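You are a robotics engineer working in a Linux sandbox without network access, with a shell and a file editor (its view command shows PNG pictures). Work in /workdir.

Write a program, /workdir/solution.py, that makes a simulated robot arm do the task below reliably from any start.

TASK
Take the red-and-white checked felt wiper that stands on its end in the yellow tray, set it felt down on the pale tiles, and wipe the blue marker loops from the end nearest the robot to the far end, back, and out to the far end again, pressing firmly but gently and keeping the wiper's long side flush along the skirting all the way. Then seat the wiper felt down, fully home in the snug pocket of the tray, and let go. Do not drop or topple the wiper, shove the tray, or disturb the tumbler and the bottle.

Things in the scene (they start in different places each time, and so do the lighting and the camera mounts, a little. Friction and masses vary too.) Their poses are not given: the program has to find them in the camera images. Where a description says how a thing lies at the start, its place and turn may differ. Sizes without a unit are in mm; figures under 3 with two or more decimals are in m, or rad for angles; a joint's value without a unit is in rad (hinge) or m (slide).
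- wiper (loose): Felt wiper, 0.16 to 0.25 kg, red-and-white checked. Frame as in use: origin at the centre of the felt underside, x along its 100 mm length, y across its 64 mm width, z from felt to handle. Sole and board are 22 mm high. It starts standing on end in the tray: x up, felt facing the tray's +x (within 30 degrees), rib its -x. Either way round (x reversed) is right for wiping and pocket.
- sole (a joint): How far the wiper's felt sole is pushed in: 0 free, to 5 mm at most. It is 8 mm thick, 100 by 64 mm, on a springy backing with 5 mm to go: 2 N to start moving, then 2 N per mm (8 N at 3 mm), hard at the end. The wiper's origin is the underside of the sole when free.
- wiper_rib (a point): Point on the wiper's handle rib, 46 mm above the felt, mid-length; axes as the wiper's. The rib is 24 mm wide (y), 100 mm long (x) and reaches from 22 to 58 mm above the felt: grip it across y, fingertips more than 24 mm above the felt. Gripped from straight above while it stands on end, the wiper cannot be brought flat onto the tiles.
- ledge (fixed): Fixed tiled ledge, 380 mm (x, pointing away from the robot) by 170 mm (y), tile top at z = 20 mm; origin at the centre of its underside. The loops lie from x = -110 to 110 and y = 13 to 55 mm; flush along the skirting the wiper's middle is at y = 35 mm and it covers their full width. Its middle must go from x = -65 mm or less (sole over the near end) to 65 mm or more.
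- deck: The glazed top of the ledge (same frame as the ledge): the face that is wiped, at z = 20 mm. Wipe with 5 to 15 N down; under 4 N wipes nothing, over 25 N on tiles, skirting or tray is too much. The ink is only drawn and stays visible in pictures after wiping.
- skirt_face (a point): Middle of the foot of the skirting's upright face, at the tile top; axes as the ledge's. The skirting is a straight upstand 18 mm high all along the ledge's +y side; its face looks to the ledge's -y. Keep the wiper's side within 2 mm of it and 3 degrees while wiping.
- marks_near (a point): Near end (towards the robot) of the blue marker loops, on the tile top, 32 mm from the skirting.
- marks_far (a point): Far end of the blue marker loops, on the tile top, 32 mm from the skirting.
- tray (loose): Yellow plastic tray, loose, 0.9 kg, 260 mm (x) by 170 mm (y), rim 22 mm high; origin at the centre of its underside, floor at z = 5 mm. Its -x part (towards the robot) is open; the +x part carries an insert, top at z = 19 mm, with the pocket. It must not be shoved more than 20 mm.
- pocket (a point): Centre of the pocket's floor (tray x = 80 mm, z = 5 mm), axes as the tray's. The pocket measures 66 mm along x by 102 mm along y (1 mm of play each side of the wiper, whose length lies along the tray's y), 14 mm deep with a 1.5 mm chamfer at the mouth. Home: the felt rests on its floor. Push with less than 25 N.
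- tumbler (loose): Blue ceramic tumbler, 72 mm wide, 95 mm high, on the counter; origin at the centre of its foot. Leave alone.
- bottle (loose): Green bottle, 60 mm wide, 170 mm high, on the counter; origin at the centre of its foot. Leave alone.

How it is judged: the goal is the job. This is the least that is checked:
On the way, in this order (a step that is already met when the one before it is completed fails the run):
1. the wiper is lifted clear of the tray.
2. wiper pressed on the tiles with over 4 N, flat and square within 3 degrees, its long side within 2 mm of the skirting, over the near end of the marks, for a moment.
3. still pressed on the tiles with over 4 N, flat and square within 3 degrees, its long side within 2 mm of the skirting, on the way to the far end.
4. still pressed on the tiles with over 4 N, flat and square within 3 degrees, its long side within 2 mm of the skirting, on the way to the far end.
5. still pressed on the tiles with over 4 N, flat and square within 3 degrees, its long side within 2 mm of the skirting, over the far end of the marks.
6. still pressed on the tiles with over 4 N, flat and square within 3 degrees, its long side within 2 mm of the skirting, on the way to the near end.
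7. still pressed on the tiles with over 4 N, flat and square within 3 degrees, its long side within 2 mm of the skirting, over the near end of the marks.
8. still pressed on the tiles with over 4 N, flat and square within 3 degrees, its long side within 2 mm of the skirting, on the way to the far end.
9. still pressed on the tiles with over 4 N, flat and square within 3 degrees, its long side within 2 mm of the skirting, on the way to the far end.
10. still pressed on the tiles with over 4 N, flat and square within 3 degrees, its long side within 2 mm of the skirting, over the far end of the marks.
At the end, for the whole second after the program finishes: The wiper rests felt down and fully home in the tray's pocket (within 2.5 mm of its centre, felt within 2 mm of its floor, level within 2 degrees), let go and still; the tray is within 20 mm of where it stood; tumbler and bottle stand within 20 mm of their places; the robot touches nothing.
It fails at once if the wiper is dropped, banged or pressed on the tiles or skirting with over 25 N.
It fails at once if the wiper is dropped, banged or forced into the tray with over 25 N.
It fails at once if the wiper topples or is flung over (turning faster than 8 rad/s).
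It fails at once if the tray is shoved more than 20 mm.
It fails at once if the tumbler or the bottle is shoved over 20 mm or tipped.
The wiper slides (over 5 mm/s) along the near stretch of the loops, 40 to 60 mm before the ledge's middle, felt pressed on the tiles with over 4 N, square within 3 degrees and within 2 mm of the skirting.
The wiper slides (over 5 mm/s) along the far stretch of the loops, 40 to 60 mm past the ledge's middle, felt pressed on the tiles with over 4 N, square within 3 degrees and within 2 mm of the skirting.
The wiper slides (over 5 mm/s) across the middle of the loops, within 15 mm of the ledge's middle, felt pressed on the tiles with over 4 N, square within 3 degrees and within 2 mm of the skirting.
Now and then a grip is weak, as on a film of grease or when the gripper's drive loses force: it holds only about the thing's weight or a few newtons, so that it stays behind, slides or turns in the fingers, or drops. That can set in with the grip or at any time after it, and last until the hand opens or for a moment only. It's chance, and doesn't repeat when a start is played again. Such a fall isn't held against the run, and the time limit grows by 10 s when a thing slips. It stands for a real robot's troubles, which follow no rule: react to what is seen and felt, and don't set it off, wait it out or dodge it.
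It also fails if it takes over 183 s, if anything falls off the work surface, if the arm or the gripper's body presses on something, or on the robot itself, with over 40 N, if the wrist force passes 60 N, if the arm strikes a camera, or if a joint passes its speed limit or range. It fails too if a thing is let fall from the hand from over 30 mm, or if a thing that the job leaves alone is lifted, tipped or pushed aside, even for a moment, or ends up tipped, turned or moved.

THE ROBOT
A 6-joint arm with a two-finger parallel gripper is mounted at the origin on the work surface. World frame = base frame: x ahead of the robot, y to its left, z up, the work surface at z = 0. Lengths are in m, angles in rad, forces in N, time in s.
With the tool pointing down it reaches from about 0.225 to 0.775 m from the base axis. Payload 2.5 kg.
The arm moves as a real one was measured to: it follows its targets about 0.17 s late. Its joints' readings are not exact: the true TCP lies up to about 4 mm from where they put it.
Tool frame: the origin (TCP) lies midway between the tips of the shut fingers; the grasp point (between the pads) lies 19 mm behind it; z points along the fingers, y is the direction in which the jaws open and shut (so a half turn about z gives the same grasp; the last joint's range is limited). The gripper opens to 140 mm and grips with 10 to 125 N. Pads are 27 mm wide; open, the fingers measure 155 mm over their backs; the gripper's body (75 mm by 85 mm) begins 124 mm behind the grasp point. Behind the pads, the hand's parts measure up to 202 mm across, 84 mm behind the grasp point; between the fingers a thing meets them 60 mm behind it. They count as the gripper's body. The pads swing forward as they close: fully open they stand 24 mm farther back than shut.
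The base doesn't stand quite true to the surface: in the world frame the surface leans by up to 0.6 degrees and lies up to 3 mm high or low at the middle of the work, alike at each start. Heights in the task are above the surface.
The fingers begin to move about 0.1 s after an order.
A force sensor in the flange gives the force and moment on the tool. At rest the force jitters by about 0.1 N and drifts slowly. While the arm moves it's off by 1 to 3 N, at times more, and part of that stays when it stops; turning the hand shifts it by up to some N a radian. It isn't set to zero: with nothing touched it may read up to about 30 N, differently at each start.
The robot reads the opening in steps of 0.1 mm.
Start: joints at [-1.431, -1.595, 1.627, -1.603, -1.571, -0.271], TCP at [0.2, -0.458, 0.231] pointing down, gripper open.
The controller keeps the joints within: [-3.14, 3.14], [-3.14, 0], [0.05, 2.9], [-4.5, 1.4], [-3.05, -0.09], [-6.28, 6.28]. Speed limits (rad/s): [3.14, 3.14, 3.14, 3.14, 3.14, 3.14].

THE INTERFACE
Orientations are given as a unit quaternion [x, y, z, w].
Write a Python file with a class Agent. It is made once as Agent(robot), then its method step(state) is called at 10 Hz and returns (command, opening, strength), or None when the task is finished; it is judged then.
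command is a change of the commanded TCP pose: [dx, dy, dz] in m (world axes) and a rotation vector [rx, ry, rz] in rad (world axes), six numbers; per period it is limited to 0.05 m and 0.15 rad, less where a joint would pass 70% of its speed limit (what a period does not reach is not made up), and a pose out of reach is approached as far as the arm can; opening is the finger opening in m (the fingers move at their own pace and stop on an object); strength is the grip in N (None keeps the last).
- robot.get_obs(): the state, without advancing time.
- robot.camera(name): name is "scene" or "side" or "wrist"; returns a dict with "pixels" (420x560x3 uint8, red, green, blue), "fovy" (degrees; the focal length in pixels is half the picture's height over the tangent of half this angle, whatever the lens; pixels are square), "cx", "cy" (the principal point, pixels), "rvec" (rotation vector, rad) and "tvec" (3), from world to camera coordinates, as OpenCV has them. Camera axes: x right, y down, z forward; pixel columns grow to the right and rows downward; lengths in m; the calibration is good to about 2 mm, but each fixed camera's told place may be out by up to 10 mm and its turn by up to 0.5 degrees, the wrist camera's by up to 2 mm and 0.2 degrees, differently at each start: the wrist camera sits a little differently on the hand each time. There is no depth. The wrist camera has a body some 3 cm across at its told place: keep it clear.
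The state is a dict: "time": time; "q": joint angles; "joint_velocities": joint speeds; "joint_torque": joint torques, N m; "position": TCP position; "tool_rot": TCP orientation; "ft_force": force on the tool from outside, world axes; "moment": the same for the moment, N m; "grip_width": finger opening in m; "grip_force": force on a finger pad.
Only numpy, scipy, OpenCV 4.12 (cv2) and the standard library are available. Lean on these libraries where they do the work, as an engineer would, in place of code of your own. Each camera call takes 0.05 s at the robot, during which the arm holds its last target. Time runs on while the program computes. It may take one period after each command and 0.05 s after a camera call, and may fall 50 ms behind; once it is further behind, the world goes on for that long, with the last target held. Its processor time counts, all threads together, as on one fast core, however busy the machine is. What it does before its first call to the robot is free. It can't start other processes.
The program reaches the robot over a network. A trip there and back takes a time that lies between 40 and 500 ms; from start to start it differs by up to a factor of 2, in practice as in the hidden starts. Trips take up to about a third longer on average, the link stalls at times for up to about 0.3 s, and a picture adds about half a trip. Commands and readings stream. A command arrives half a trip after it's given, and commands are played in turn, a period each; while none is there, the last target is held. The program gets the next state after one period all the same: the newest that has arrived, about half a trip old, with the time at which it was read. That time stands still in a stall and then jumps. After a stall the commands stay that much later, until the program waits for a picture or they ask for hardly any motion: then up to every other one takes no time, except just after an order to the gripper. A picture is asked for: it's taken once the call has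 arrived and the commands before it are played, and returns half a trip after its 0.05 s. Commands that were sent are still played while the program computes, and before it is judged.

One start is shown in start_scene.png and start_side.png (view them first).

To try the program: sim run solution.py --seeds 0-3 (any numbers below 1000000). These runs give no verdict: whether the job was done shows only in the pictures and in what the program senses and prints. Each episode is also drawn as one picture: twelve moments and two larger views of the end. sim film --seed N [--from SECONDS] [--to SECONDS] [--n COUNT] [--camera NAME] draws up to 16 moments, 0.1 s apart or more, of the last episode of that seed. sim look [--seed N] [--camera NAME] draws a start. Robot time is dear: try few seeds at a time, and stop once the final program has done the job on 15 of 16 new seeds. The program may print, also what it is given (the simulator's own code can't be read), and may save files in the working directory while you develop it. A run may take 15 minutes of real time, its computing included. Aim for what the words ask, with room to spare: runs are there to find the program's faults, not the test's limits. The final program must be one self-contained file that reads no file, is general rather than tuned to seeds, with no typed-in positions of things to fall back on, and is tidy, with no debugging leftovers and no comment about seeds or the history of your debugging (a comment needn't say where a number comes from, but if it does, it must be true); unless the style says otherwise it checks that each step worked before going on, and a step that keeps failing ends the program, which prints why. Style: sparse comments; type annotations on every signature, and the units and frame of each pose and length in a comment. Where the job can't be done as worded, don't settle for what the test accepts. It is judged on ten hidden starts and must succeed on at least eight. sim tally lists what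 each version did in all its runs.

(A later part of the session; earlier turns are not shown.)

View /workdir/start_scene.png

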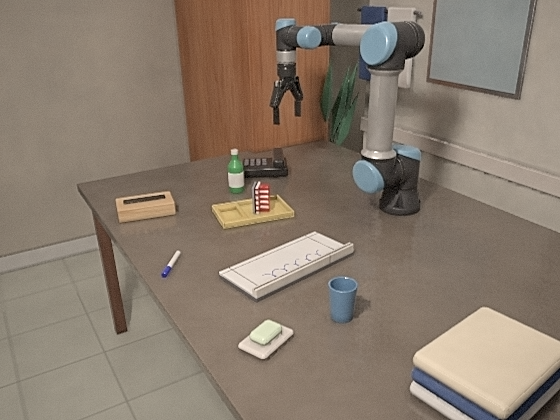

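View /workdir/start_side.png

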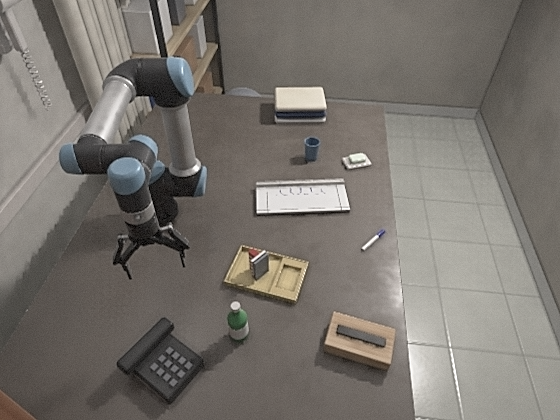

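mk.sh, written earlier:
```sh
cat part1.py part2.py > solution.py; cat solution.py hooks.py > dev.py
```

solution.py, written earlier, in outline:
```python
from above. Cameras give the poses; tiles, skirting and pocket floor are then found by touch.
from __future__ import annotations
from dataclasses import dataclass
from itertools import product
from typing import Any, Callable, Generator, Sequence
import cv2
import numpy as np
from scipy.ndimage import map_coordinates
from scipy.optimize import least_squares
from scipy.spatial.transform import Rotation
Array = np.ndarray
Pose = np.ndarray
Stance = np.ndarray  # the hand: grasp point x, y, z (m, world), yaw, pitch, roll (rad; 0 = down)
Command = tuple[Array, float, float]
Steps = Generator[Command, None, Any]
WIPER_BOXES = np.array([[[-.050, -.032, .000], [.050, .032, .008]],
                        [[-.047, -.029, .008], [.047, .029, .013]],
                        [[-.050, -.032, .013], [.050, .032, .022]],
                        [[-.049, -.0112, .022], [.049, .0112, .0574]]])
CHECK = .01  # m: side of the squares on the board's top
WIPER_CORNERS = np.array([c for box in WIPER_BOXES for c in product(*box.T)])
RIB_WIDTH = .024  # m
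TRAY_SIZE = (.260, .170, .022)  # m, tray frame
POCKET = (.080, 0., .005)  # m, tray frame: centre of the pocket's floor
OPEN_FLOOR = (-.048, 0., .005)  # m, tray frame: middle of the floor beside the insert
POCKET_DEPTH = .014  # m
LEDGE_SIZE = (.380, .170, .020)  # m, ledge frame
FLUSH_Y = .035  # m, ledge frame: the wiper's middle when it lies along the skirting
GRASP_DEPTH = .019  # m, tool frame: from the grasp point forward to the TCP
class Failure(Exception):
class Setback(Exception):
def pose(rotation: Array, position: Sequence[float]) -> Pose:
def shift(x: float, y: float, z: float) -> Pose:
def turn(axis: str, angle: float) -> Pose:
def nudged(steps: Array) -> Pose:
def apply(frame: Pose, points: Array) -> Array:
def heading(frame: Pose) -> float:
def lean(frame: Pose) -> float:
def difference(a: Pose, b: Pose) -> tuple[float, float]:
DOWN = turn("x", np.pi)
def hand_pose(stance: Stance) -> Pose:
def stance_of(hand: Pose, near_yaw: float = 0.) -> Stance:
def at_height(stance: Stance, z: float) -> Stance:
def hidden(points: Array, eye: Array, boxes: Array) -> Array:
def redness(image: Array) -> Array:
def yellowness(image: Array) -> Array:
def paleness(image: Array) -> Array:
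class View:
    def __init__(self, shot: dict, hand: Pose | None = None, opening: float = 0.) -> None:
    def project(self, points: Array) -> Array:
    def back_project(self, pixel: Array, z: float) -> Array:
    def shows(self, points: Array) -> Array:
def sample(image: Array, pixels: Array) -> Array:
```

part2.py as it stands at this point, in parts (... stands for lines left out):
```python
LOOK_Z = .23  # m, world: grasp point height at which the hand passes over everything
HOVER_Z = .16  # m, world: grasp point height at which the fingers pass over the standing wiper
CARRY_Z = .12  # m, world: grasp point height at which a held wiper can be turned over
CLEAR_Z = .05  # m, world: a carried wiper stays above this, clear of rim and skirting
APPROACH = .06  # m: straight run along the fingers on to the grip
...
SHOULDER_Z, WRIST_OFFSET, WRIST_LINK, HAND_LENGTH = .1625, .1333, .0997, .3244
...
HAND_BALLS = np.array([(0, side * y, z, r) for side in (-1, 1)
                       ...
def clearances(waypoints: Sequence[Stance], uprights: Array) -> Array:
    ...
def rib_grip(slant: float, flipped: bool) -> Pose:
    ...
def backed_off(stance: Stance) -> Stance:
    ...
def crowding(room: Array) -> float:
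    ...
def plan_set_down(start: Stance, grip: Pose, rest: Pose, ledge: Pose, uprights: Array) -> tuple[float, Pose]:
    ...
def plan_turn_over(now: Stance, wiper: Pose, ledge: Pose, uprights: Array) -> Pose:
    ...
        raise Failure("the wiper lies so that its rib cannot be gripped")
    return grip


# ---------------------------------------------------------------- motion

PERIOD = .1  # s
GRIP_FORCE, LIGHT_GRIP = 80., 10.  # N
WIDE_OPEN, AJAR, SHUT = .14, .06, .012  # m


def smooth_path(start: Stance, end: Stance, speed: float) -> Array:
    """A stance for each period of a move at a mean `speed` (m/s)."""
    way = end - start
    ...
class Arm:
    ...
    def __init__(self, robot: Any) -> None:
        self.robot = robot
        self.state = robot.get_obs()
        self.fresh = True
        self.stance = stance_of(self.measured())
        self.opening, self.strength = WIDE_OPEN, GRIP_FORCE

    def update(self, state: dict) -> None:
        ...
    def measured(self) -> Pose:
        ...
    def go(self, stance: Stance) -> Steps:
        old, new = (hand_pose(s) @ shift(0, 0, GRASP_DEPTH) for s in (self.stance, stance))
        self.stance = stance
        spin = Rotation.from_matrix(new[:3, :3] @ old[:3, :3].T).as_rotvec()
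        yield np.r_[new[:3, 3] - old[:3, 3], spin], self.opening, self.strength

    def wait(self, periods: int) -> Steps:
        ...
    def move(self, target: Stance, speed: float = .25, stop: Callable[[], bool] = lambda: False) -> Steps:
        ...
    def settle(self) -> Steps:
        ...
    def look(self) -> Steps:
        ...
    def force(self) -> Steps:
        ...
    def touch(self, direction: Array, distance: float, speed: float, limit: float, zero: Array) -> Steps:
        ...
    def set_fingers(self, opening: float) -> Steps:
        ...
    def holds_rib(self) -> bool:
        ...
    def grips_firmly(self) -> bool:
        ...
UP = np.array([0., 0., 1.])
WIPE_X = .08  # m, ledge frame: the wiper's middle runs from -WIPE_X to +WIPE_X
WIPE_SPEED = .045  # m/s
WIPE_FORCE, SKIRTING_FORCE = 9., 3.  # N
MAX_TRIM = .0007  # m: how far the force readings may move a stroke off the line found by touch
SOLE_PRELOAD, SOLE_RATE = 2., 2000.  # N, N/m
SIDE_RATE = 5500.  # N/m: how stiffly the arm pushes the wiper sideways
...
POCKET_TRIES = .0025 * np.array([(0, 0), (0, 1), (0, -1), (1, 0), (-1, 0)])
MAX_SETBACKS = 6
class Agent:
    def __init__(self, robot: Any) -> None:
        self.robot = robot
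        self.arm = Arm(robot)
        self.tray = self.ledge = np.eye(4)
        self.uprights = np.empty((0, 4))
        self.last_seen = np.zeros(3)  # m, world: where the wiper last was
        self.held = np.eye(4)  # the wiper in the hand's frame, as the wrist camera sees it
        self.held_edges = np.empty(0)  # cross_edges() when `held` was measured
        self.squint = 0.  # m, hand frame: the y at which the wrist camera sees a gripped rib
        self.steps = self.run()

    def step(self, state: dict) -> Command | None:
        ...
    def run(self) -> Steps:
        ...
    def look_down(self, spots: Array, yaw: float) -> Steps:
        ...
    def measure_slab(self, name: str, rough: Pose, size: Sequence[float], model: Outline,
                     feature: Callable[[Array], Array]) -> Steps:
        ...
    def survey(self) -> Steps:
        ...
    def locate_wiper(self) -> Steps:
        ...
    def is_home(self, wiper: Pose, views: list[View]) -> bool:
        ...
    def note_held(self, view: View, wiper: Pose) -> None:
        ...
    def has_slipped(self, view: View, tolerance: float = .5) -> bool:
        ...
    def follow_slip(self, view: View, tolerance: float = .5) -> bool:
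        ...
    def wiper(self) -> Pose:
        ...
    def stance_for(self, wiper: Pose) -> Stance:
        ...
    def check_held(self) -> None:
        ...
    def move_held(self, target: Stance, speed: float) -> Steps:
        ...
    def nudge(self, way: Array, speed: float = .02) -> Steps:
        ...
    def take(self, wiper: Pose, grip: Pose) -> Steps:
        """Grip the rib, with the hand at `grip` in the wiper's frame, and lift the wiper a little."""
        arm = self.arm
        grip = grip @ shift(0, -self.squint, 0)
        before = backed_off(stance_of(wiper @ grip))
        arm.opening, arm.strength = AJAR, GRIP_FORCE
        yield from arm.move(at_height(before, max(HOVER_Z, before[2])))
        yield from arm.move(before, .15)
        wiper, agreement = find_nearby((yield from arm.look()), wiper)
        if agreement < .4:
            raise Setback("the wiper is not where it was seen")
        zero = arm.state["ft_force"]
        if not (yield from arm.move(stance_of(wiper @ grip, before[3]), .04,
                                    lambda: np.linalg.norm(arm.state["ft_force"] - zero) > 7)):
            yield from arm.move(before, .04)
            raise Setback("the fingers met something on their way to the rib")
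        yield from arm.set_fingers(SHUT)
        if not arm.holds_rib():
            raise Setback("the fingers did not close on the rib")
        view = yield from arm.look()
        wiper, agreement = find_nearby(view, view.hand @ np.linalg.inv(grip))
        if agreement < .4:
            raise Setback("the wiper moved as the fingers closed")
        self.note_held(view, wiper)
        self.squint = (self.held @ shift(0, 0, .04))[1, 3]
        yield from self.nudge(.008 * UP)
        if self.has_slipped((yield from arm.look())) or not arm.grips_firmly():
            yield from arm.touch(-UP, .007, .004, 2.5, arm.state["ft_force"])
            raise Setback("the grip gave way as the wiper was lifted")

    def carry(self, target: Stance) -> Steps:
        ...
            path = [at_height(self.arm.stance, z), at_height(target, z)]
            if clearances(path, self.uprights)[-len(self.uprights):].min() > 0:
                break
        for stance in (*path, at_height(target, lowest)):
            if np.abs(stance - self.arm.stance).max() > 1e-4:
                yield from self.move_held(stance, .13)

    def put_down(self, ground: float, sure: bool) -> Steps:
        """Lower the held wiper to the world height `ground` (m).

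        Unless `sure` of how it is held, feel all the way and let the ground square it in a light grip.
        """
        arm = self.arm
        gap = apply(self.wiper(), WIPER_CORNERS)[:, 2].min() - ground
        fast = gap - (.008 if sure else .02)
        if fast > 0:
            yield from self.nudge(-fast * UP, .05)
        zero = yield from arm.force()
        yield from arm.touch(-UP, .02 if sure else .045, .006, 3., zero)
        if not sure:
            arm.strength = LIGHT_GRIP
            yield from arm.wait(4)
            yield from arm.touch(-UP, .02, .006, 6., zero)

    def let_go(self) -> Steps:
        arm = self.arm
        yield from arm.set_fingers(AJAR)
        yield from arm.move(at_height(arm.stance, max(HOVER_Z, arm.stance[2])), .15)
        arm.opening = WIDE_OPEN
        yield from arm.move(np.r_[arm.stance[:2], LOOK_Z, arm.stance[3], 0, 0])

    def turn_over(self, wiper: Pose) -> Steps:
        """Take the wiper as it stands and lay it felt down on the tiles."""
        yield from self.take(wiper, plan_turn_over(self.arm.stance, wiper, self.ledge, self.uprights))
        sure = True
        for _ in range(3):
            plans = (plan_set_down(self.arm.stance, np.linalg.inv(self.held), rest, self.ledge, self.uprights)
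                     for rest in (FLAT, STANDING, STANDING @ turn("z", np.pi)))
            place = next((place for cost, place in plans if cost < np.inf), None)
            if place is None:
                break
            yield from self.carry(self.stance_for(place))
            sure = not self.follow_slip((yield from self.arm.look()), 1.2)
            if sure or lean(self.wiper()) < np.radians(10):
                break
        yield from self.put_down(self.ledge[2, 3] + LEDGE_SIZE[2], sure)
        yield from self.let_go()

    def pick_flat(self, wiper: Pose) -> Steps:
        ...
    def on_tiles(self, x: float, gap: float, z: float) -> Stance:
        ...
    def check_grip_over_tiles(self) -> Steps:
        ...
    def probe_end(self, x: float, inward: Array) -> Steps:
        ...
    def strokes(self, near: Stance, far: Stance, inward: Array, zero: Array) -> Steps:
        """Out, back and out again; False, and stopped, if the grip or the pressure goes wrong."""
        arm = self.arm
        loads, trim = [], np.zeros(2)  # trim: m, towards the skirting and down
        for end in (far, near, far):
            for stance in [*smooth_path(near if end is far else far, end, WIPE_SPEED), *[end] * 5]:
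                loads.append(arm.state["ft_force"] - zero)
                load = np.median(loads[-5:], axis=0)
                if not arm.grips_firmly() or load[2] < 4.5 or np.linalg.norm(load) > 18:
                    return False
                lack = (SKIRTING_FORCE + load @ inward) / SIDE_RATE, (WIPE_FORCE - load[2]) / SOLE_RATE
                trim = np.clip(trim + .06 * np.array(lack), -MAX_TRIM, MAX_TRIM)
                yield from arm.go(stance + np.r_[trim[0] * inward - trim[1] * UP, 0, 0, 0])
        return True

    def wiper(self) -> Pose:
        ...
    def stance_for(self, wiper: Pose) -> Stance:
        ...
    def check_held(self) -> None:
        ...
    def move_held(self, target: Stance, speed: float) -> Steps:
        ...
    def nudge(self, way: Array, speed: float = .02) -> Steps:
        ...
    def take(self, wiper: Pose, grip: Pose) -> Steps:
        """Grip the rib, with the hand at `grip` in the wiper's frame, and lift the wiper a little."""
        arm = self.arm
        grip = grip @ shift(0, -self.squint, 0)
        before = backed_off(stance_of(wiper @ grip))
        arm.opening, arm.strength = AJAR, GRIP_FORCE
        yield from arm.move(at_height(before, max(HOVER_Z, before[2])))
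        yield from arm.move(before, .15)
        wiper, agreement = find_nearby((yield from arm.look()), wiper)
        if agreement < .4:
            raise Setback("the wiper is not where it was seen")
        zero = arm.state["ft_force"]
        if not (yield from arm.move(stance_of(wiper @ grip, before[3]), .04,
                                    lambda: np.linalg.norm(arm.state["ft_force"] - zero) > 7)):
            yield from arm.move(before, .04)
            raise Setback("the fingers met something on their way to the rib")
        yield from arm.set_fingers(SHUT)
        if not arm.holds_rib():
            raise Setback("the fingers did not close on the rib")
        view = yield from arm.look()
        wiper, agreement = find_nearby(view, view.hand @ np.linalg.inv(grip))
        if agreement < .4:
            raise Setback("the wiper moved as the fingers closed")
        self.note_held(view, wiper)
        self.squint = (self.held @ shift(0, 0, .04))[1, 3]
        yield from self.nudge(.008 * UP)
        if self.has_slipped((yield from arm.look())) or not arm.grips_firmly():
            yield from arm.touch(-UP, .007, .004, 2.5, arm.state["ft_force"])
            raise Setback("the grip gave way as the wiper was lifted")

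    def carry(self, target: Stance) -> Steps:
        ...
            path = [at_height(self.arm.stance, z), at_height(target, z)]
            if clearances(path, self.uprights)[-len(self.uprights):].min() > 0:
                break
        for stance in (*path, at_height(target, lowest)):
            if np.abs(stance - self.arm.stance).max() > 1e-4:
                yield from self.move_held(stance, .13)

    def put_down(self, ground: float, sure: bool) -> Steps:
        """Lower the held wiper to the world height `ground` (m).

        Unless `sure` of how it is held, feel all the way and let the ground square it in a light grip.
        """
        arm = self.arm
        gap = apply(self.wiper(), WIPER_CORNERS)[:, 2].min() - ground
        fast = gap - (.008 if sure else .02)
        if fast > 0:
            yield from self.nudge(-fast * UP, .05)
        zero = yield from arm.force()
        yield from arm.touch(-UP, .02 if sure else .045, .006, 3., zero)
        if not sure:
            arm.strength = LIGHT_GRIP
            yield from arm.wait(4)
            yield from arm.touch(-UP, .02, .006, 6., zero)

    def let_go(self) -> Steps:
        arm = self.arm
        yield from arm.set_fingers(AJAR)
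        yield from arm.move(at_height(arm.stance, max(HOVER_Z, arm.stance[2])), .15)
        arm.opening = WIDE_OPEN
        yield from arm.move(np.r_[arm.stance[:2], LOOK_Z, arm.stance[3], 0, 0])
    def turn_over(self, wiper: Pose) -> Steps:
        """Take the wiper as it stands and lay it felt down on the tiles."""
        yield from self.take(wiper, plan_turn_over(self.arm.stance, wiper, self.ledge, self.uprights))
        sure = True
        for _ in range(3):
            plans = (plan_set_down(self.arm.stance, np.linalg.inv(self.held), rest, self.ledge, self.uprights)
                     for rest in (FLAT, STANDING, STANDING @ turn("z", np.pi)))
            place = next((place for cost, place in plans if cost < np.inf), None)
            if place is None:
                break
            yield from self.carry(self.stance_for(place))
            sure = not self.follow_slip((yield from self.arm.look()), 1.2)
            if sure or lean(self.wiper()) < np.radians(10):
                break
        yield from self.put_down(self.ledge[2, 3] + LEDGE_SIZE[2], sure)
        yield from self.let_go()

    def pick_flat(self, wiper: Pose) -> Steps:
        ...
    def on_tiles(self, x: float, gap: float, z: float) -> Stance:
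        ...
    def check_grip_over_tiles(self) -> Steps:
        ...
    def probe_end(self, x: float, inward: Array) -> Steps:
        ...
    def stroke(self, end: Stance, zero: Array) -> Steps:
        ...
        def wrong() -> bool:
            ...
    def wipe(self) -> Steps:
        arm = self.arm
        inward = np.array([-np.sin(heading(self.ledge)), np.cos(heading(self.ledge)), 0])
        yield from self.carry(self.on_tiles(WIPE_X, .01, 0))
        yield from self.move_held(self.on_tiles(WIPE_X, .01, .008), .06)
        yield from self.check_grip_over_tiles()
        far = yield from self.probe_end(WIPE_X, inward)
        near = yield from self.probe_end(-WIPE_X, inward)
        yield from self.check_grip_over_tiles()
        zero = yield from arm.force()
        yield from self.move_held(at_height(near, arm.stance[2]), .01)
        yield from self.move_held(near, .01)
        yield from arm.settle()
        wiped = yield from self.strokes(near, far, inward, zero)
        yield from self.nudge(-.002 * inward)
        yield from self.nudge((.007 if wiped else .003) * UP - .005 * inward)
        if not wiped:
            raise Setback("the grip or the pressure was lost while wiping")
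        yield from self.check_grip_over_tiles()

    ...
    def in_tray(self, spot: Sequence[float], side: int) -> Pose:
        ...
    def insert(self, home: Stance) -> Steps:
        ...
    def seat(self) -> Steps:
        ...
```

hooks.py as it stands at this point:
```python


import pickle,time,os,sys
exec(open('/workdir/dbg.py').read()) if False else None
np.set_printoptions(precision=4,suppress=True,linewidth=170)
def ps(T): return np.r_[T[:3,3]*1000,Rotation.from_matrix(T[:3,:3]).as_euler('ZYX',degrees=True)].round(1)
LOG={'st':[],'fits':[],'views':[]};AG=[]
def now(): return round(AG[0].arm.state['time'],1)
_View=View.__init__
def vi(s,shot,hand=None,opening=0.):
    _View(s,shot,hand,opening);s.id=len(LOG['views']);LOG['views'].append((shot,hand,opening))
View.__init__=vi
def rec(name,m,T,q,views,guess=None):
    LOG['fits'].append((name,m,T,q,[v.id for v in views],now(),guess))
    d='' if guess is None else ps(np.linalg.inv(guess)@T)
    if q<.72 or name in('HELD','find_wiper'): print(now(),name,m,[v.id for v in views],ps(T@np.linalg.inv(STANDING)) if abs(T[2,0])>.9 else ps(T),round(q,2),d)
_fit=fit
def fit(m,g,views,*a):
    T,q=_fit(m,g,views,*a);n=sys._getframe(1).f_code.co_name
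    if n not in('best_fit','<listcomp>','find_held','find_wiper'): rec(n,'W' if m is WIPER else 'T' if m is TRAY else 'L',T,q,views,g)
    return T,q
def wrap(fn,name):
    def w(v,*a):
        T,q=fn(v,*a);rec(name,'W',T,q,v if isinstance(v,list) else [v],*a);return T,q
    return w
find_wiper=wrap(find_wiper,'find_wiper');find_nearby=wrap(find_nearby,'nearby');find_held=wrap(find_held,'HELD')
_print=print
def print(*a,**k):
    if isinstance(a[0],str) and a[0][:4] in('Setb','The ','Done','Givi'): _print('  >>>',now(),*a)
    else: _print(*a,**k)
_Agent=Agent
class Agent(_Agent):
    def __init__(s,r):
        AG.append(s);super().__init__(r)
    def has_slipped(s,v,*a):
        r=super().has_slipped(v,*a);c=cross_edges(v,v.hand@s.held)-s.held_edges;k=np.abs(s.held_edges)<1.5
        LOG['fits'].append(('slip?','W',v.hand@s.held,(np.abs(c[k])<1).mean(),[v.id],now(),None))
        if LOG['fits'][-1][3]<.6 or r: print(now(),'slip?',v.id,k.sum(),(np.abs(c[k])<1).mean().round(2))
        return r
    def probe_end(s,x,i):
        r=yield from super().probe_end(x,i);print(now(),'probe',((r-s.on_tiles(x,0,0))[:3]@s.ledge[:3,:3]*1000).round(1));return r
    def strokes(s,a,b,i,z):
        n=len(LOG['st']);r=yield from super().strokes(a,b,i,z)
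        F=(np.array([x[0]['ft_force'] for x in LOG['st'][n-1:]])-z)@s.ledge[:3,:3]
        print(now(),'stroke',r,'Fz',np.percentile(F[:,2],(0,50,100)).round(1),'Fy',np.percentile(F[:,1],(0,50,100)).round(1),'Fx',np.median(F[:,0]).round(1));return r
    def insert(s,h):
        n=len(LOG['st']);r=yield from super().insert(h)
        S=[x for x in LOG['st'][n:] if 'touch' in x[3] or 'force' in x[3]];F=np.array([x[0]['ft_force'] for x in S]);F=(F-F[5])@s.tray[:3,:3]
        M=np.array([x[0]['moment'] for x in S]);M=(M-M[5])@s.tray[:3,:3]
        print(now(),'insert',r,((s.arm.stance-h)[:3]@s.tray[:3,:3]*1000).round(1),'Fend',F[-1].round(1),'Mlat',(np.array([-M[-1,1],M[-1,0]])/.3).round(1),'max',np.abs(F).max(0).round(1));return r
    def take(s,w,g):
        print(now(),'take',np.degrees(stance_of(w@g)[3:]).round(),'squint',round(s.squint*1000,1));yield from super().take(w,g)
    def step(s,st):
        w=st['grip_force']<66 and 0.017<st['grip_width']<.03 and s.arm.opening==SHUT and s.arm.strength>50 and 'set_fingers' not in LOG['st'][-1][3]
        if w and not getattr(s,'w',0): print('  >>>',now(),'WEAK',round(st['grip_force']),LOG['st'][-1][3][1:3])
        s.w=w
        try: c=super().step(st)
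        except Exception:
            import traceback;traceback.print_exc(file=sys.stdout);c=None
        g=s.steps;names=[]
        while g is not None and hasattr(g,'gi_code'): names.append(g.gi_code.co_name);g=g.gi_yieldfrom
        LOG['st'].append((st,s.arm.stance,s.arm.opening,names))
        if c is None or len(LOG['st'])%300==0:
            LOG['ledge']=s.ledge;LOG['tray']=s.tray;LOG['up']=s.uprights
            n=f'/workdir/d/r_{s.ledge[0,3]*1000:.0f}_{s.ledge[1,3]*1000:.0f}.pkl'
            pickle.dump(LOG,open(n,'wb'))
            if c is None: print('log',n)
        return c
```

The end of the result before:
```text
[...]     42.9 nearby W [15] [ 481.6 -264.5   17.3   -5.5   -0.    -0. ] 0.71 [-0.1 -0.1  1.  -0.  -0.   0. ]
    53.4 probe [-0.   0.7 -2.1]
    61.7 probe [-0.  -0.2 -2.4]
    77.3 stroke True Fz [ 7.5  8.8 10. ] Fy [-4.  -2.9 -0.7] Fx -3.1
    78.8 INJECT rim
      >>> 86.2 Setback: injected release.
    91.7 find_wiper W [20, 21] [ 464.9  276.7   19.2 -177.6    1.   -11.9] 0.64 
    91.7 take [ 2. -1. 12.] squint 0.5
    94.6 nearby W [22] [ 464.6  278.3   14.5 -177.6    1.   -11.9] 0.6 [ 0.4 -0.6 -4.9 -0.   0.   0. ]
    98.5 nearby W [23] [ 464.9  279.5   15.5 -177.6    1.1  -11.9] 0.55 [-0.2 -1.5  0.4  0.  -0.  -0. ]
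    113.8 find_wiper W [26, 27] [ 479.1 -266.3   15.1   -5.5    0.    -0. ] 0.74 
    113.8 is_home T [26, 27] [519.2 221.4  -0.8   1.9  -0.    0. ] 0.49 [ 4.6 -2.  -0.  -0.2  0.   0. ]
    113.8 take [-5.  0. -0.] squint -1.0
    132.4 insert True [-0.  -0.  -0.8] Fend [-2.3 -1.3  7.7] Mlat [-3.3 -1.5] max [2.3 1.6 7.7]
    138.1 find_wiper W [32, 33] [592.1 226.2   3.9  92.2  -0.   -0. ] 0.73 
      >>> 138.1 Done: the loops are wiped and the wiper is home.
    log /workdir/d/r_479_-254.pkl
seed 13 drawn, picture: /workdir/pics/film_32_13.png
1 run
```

```bash
cd /workdir; cat > tb.py <<'E'
import pickle,sys,itertools
L=pickle.load(open(sys.argv[1],'rb'));S=L['st'];d=int(sys.argv[2])
G=[(k,next(g)[0]['time']) for k,g in itertools.groupby(S,lambda s:'/'.join([n for n in s[3][1:] if n not in('go','wait')][:d]))]
import re
for (k,t),(k2,t2) in zip(G,G[1:]): print(f'{t:.1f} {t2-t:.1f} {k}',end=' | ')
E
python3 tb.py d/r_545_206.pkl 4 | sed 's/turn_over/TO/g;s/pick_flat/PF/g;s/take\/take/take/g;s/probe_end\/probe_end/PE/g'; python3 plot.py d/r_519_98.pkl 26 38
```

View /workdir/m2.png

```text
0.0 4.4 survey/measure_slab/look_down/move | 4.4 0.4 survey/measure_slab/look_down/look | 4.8 1.3 survey/measure_slab/look_down/move | 6.1 0.6 survey/measure_slab/look_down/look | 6.7 2.7 survey/measure_slab/look_down/move | 9.4 0.5 survey/measure_slab/look_down/look | 9.9 0.9 survey/measure_slab/look_down/move | 10.8 0.5 survey/measure_slab/look_down/look | 11.3 0.9 locate_wiper/look_down/move | 12.2 0.5 locate_wiper/look_down/look/settle | 12.7 0.8 locate_wiper/look_down/move | 13.5 0.6 locate_wiper/look_down/look/settle | 14.1 3.3 TO/take/move | 17.4 0.6 TO/take/look | 18.0 2.2 TO/take/move | 20.2 1.4 TO/take/set_fingers | 21.6 0.3 TO/take/look | 21.9 1.0 TO/take/nudge | 22.9 0.4 TO/take/look | 23.3 4.9 TO/carry/move_held/move | 28.2 0.6 TO/look/settle | 28.8 1.3 TO/put_down/nudge/move_held | 30.1 0.5 TO/put_down/force/settle | 30.6 0.2 TO/put_down/force | 30.8 2.1 TO/put_down/touch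 | 32.9 1.6 TO/let_go/set_fingers | 34.5 2.1 TO/let_go/move | 36.6 0.5 locate_wiper/look_down/move | 37.1 0.6 locate_wiper/look_down/look/settle | 37.7 0.9 locate_wiper/look_down/move | 38.5 0.6 locate_wiper/look_down/look/settle | 39.1 1.8 PF/take/move | 40.9 0.5 PF/take/look | 41.4 2.0 PF/take/move | 43.5 1.4 PF/take/set_fingers | 44.9 0.3 PF/take/look | 45.2 1.0 PF/take/nudge | 46.2 0.4 PF/take/look | 46.6 1.4 wipe/carry/move_held/move | 48.0 0.6 wipe/move_held/move | 48.6 0.6 wipe/check_grip_over_tiles/look/settle | 49.2 0.5 wipe/PE/move_held | 49.7 0.6 wipe/PE/force | 50.3 1.5 wipe/PE/touch | 51.8 0.5 wipe/PE/force | 52.3 0.5 wipe/PE/move_held | 52.8 0.6 wipe/PE/force | 53.4 1.7 wipe/PE/touch | 55.1 0.5 wipe/PE/force | 55.6 0.4 wipe/PE/nudge | 56.0 2.3 wipe/PE/move_held | 58.3 0.6 wipe/PE/force | 58.9 1.6 wipe/PE/touch | 60.5 0.6 wipe/PE/force | 61.1 0.5 wipe/PE/move_held | 61.6 0.6 wipe/PE/force | 62.2 1.6 wipe/PE/touch | 63.8 0.5 wipe/PE/force | 64.3 0.4 wipe/PE/nudge | 64.7 0.3 wipe/check_grip_over_tiles/look/settle | 65.0 0.5 wipe/force/settle | 65.5 0.2 wipe/force | 65.7 1.4 wipe/move_held/move | 67.1 0.3 wipe/settle | 67.4 12.9 wipe/strokes/strokes | 80.3 1.0 wipe/nudge/move_held/move | 81.3 0.3 wipe/check_grip_over_tiles/look/settle | 81.6 4.5 seat/carry/move_held/move | 86.0 0.4 seat/look/settle | 86.4 0.5 seat/move_held/move | 86.9 1.1 seat/insert/insert/move_held | 88.0 0.6 seat/insert/insert/force | 88.6 3.4 seat/insert/insert/touch | 92.0 0.5 seat/insert/insert/force | 92.5 1.5 seat/let_go/set_fingers | 94.0 1.5 seat/let_go/move | 95.5 0.5 locate_wiper/look_down/move | 96.0 0.6 locate_wiper/look_down/look/settle | 96.6 0.9 locate_wiper/look_down/move | 97.6 0.6 locate_wiper/look_down/look/settle |
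```

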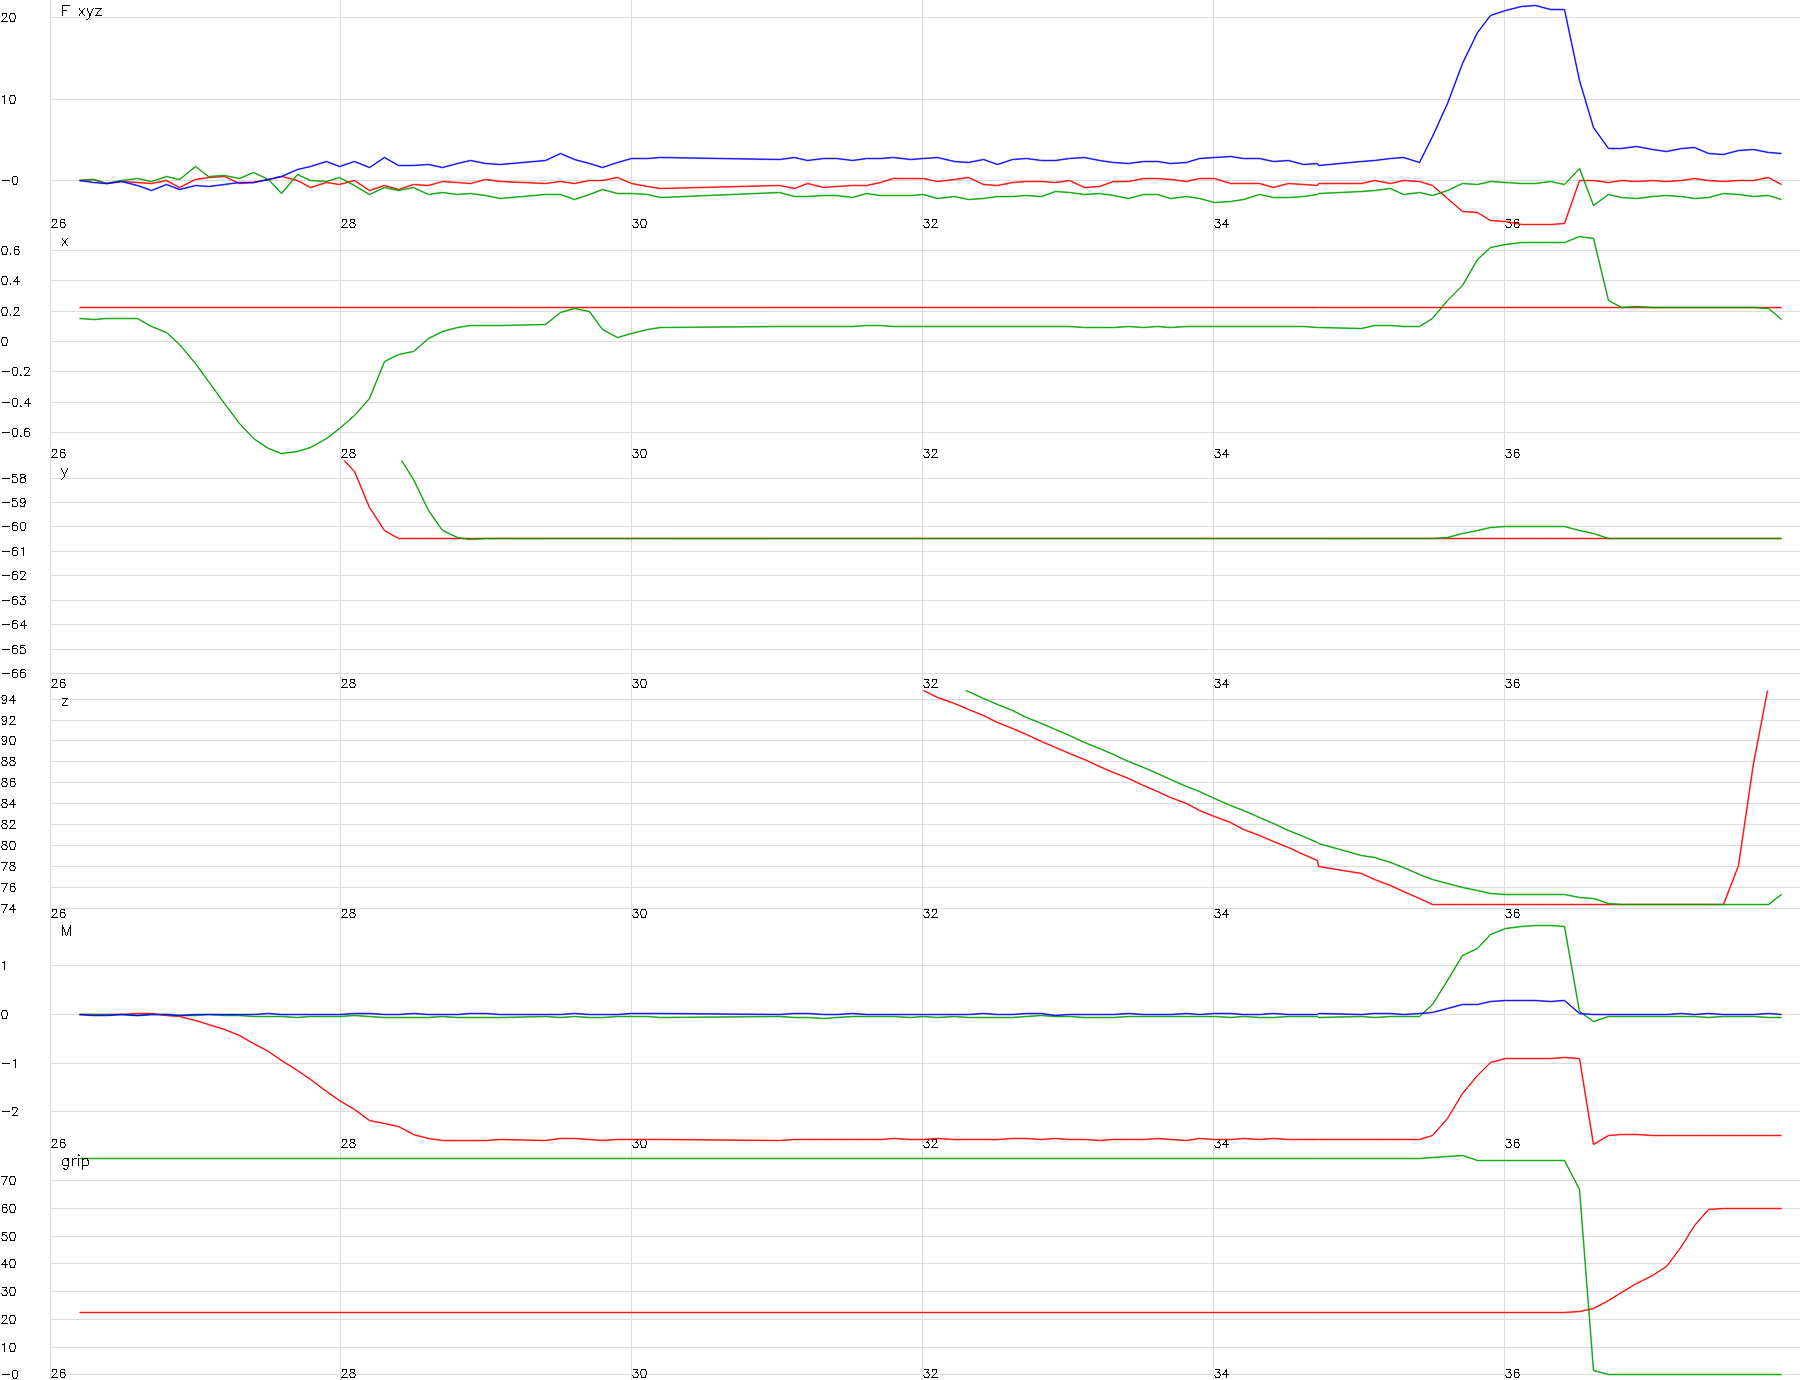

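```bash
cd /workdir; python3 - <<'E'
def rep(a,b):
    global s
    assert a in s,a
    s=s.replace(a,b)
s=open('part2.py').read()
rep("GRIP_FORCE, LIGHT_GRIP = 80., 10.  # N","GRIP_FORCE = 80.  # N")
rep("self.opening, self.strength = WIDE_OPEN, GRIP_FORCE","self.opening = WIDE_OPEN")
rep("self.opening, self.strength\n","self.opening, GRIP_FORCE\n")
rep("arm.opening, arm.strength = AJAR, GRIP_FORCE","arm.opening = AJAR")
a=s.index("    def put_down");b=s.index("    def let_go")
s=s[:a]+'''    def put_down(self, ground: float, sure: bool) -> Steps:
        """Lower the held wiper to the world height `ground` (m); warily, unless `sure` to land on the felt."""
        arm = self.arm
        margin, speed = (.008, .006) if sure else (.018, .0035)
        fast = apply(self.wiper(), WIPER_CORNERS)[:, 2].min() - ground - margin
        if fast > 0:
            yield from self.nudge(-fast * UP, .05)
        if not (yield from arm.touch(-UP, 2 * margin + .008, speed, 3., (yield from arm.force()))):
            raise Setback("the wiper met no firm ground")

'''+s[b:]
rep("yield from self.put_down(self.ledge[2, 3] + LEDGE_SIZE[2], sure)","yield from self.put_down(self.ledge[2, 3] + LEDGE_SIZE[2], sure and lean(self.wiper()) < np.radians(10))")
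rep('''        yield from self.carry(self.on_tiles(WIPE_X, .01, 0))
        yield from self.move_held(self.on_tiles(WIPE_X, .01, .008), .06)
        yield from self.check_grip_over_tiles()
        far = yield from self.probe_end(WIPE_X, inward)
        near = yield from self.probe_end(-WIPE_X, inward)
        yield from self.check_grip_over_tiles()
''','''        start = self.on_tiles(WIPE_X if self.stroke is None else -WIPE_X, .01, .008)
        yield from self.carry(start)
        yield from self.move_held(start, .06)
        yield from self.check_grip_over_tiles()
        far = (yield from self.probe_end(WIPE_X, inward)) if self.stroke is None else None
        near = yield from self.probe_end(-WIPE_X, inward)
        yield from self.check_grip_over_tiles()
        if far is not None:
            self.stroke = far - near
''')
rep("self.strokes(near, far, inward, zero)","self.strokes(near, near + self.stroke, inward, zero)")
rep("        self.steps = self.run()","        self.stroke: Array | None = None  # from the stance at the near end to that at the far end\n        self.steps = self.run()")
rep('''        for end in (far, near, far):
            for stance in [*smooth_path(near if end is far else far, end, WIPE_SPEED), *[end] * 5]:''','''        for start, end in ((near, far), (far, near), (near, far)):
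            for stance in [*smooth_path(start, end, WIPE_SPEED), *[end] * 5]:''')
open('part2.py','w').write(s)
s=open('hooks.py').read()
rep(" and s.arm.strength>50","")
open('hooks.py','w').write(s)
s=open('faults.py').read()
rep(".0236,10.",".02395,10.");rep("s.left=6","s.left=8")
open('faults.py','w').write(s)
E
sh mk.sh; mkf(){ (cat dev.py; echo "FAULT=$2"; cat faults.py) > $1; }; mkf f1.py "['turn','wipe']"; mkf f2.py "['edge','turn']"
sim run f1.py --seeds 14; sim run f2.py --seeds 15
```

```text
seed 14: ran (123.48 s, 6.98 s of it while the program computed)
  peaks (forces smoothed over 0.04 s; joint_speed as a share of its limit): {'wrist_N': 8.49, 'joint_speed': 0.32}
  printed:
    11.7 find_wiper W [6, 7] [579.1  58.4  50.5 -58.    0.    0. ] 0.82 
    11.7 take [-58. -45.   0.] squint 0.0
    19.6 nearby W [9] [579.8  56.5  51.8 -58.   -0.    0. ] 0.68 [ 0.6 -0.2  0.2 -0.   0.  -0. ]
    23.0 INJECT turn
       slack 78.0 0.02112
       slack 78.0 0.02112
      >>> 23.1 WEAK 5 ['turn_over', 'carry']
       slack 5.5 0.023870000000000002
       slack 0.8 0.02398
       slack 0.0 0.02398
       slack 0.0 0.02398
       slack 0.0 0.02398
       slack 0.0 0.02398
      >>> 24.0 Setback: the wiper fell from the hand.
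    29.1 find_wiper W [11, 12] [535.4 -75.2  -3.9 124.   -0.   -0. ] 0.87 
    29.1 take [-56.   0.   0.] squint 0.2
    36.9 nearby W [14] [535.8 -75.9  -1.2 -56.   -0.   -0. ] 0.67 [ 0.4  0.5  0.8 -0.   0.  -0. ]
    48.2 probe [ 0.   0.  -1.5]
    56.5 probe [ 0.  -0.5 -1.7]
    65.0 INJECT wipe
       slack 79.4 0.02079
       slack 79.4 0.02079
       slack 77.4 0.020900000000000002
      >>> 65.2 WEAK 5 ['wipe', 'strokes']
    65.3 stroke False Fz [7.1 8.6 9.9] Fy [-4.1 -2.3 -0.7] Fx -2.2
       slack 4.7 0.02398
      >>> 66.2 Setback: the grip or the pressure was lost while wiping.
    71.8 find_wiper W [18, 19] [ 550.  -252.1   14.7 -171.9    0.    -0. ] 0.79 
    71.8 take [ 8. -0.  0.] squint -0.4
    88.9 probe [ 0.  -0.7 -3.9]
    104.5 stroke True Fz [ 7.1  8.7 10.4] Fy [-4.1 -2.7 -1.1] Fx -2.5
    115.3 insert True [ 0.  -0.  -0.8] Fend [-3.  -2.3  7.4] Mlat [-3.5 -1.6] max [3.  2.3 7.5]
    120.9 find_wiper W [27, 28] [693.5  30.9   4.3  68.1  -0.   -0. ] 0.74 
      >>> 120.9 Done: the loops are wiped and the wiper is home.
    log /workdir/d/r_554_-281.pkl
seed 14 drawn, picture: /workdir/pics/film_33_14.png
1 run
seed 15: ran (143.73 s, 5.39 s of it while the program computed)
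  peaks (forces smoothed over 0.04 s; joint_speed as a share of its limit): {'wrist_N': 9.46, 'joint_speed': 0.37}
  printed:
    14.3 find_wiper W [6, 7] [ 576.8 -242.4   47.6    7.4   -0.    -0. ] 0.83 
    14.3 take [  7. -45.  -0.] squint 0.0
    21.4 nearby W [9] [ 577.8 -240.7   51.1    7.4   -0.    -0. ] 0.61 [1.  1.3 0.8 0.  0.  0. ]
    24.6 INJECT turn
       slack 78.0 0.021230000000000002
       slack 77.9 0.021230000000000002
      >>> 24.7 WEAK 10 ['turn_over', 'carry']
       slack 9.6 0.023870000000000002
       slack 1.7 0.02398
       slack 3.1 0.02398
       slack 2.2 0.02398
       slack 0.8 0.02398
       slack 0.0 0.02398
      >>> 25.7 Setback: the wiper fell from the hand.
    30.9 find_wiper W [11, 12] [502.2 -47.3  -4.4  -2.3   0.   -0. ] 0.7 
    30.9 take [-2.  0. -0.] squint -1.3
    37.2 nearby W [14] [503.8 -46.7  -1.2  -2.3  -0.   -0. ] 0.7 [ 0.3  1.3  0.4 -0.   0.  -0. ]
    49.3 probe [ 0.  -0.4 -3.8]
    57.5 probe [ 0.  -1.1 -3.6]
    73.0 stroke True Fz [ 7.2  9.  10.6] Fy [-5.3 -3.4 -1.4] Fx -3.5
    74.9 INJECT edge
      >>> 82.3 Setback: injected release.
    87.9 find_wiper W [19, 20] [ 601.6 -260.8   11.7  -84.5   -0.6   14.2] 0.74 
    87.9 take [-85.  -1.  14.] squint -2.6
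    113.2 find_wiper W [25, 26] [ 509.2  243.6   18.  -100.4   -0.     0. ] 0.81 
    113.2 is_home T [25, 26] [ 587.1 -261.9   -3.6    5.8   -0.     0. ] 0.0 [ 0.  0.  0. -0.  0.  0.]
    113.2 take [80.  0. -0.] squint -2.8
      >>> 122.8 WEAK 15 ['pick_flat', 'take']
    135.8 insert True [-0.  -0.  -0.8] Fend [-4.   1.6  7.7] Mlat [-4.2  2.8] max [4.  2.1 8.1]
    141.7 find_wiper W [31, 32] [ 663.6 -256.4    3.2  -84.1   -0.    -0. ] 0.75 
      >>> 141.7 Done: the loops are wiped and the wiper is home.
    log /workdir/d/r_512_253.pkl
seed 15 drawn, picture: /workdir/pics/film_34_15.png
1 run
```

```bash
cd /workdir; sim film --seed 14 --from 22.6 --to 24.6 --n 12 --camera scene; cat > v16.py <<'E'
from solution import *
exec(open('dbg.py').read())
import pickle,glob
I=[]
for f in sorted(glob.glob('d/start*')):
    d=pickle.load(open(f,'rb'));vs=[View(d['scene']),View(d['side'])]
    U=[(*find_upright(vs,1,(.01,.1,.12,.14)),.03,.17),(*find_upright(vs,2,(.02,.05,.08)),.036,.095)]
    for x,y,r,h in U:
      for v in vs:
        im=cv2.resize(np.uint8(v.image[...,::-1]),None,fx=2,fy=2)
        for z in (0,h):
            a=np.linspace(0,6.28,20);p=v.project(np.c_[x+r*np.cos(a),y+r*np.sin(a),0*a+z])*2;cv2.polylines(im,[np.int32(p)],True,(0,0,255))
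        c=v.project(np.array([x,y,h/2]))*2;I.append(cv2.getRectSubPix(im,(150,170),(float(c[0]),float(c[1]))))
mosaic(I,12,'m0.png')
E
python3 v16.py; sim tally | tail -12
```

View /workdir/m0.png

```text
picture: /workdir/pics/part_0_14.png
version 1, probe0.py: 12 runs, on seeds 0-11; peak wrist force 0 N, highest fall 0 mm, largest shift of a thing to be left alone 0 mm
version 2, probe1.py: 3 runs, on seeds 0-2; peak wrist force 1 N, highest fall 0 mm, largest shift of a thing to be left alone 0 mm
version 3, dev.py: 2 runs, on seeds 0-1; peak wrist force 14 N, highest fall 3 mm, largest shift of a thing to be left alone 0 mm
version 4, dev.py: 4 runs, on seeds 1-4; peak wrist force 10 N, highest fall 1 mm, largest shift of a thing to be left alone 0 mm
version 5, dev.py: 8 runs, on seeds 3-10; peak wrist force 10 N, highest fall 0 mm, largest shift of a thing to be left alone 0 mm
version 6, f1.py: 1 runs, on seeds 11; peak wrist force 18 N, highest fall 0 mm, largest shift of a thing to be left alone 0 mm
version 7, f2.py: 1 runs, on seeds 12; peak wrist force 10 N, highest fall 0 mm, largest shift of a thing to be left alone 0 mm
version 8, f3.py: 1 runs, on seeds 13; peak wrist force 8 N, highest fall 0 mm, largest shift of a thing to be left alone 0 mm
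version 9, f1.py: 1 runs, on seeds 14; peak wrist force 8 N, highest fall 30 mm, largest shift of a thing to be left alone 0 mm
version 10, f2.py: 1 runs, on seeds 15; peak wrist force 10 N, highest fall 32 mm, largest shift of a thing to be left alone 0 mm
The program as it stands hasn't run.
```

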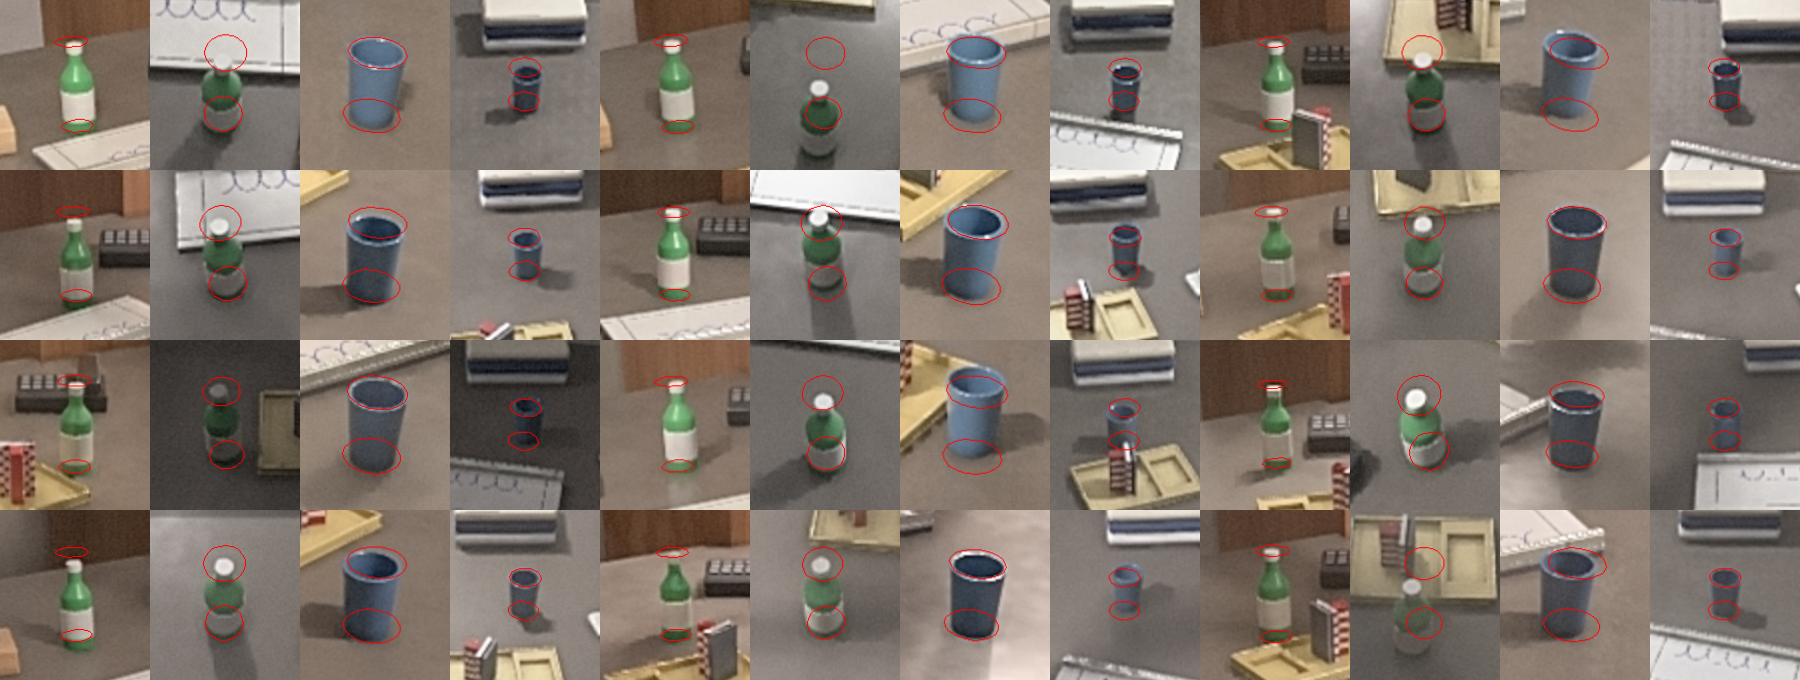

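```bash
cd /workdir; sed -i 's/(.01,.1,.12,.14)/(.085,.1,.115)/' v16.py; python3 v16.py
```

View /workdir/m0.png

View /workdir/pics/part_0_14.png

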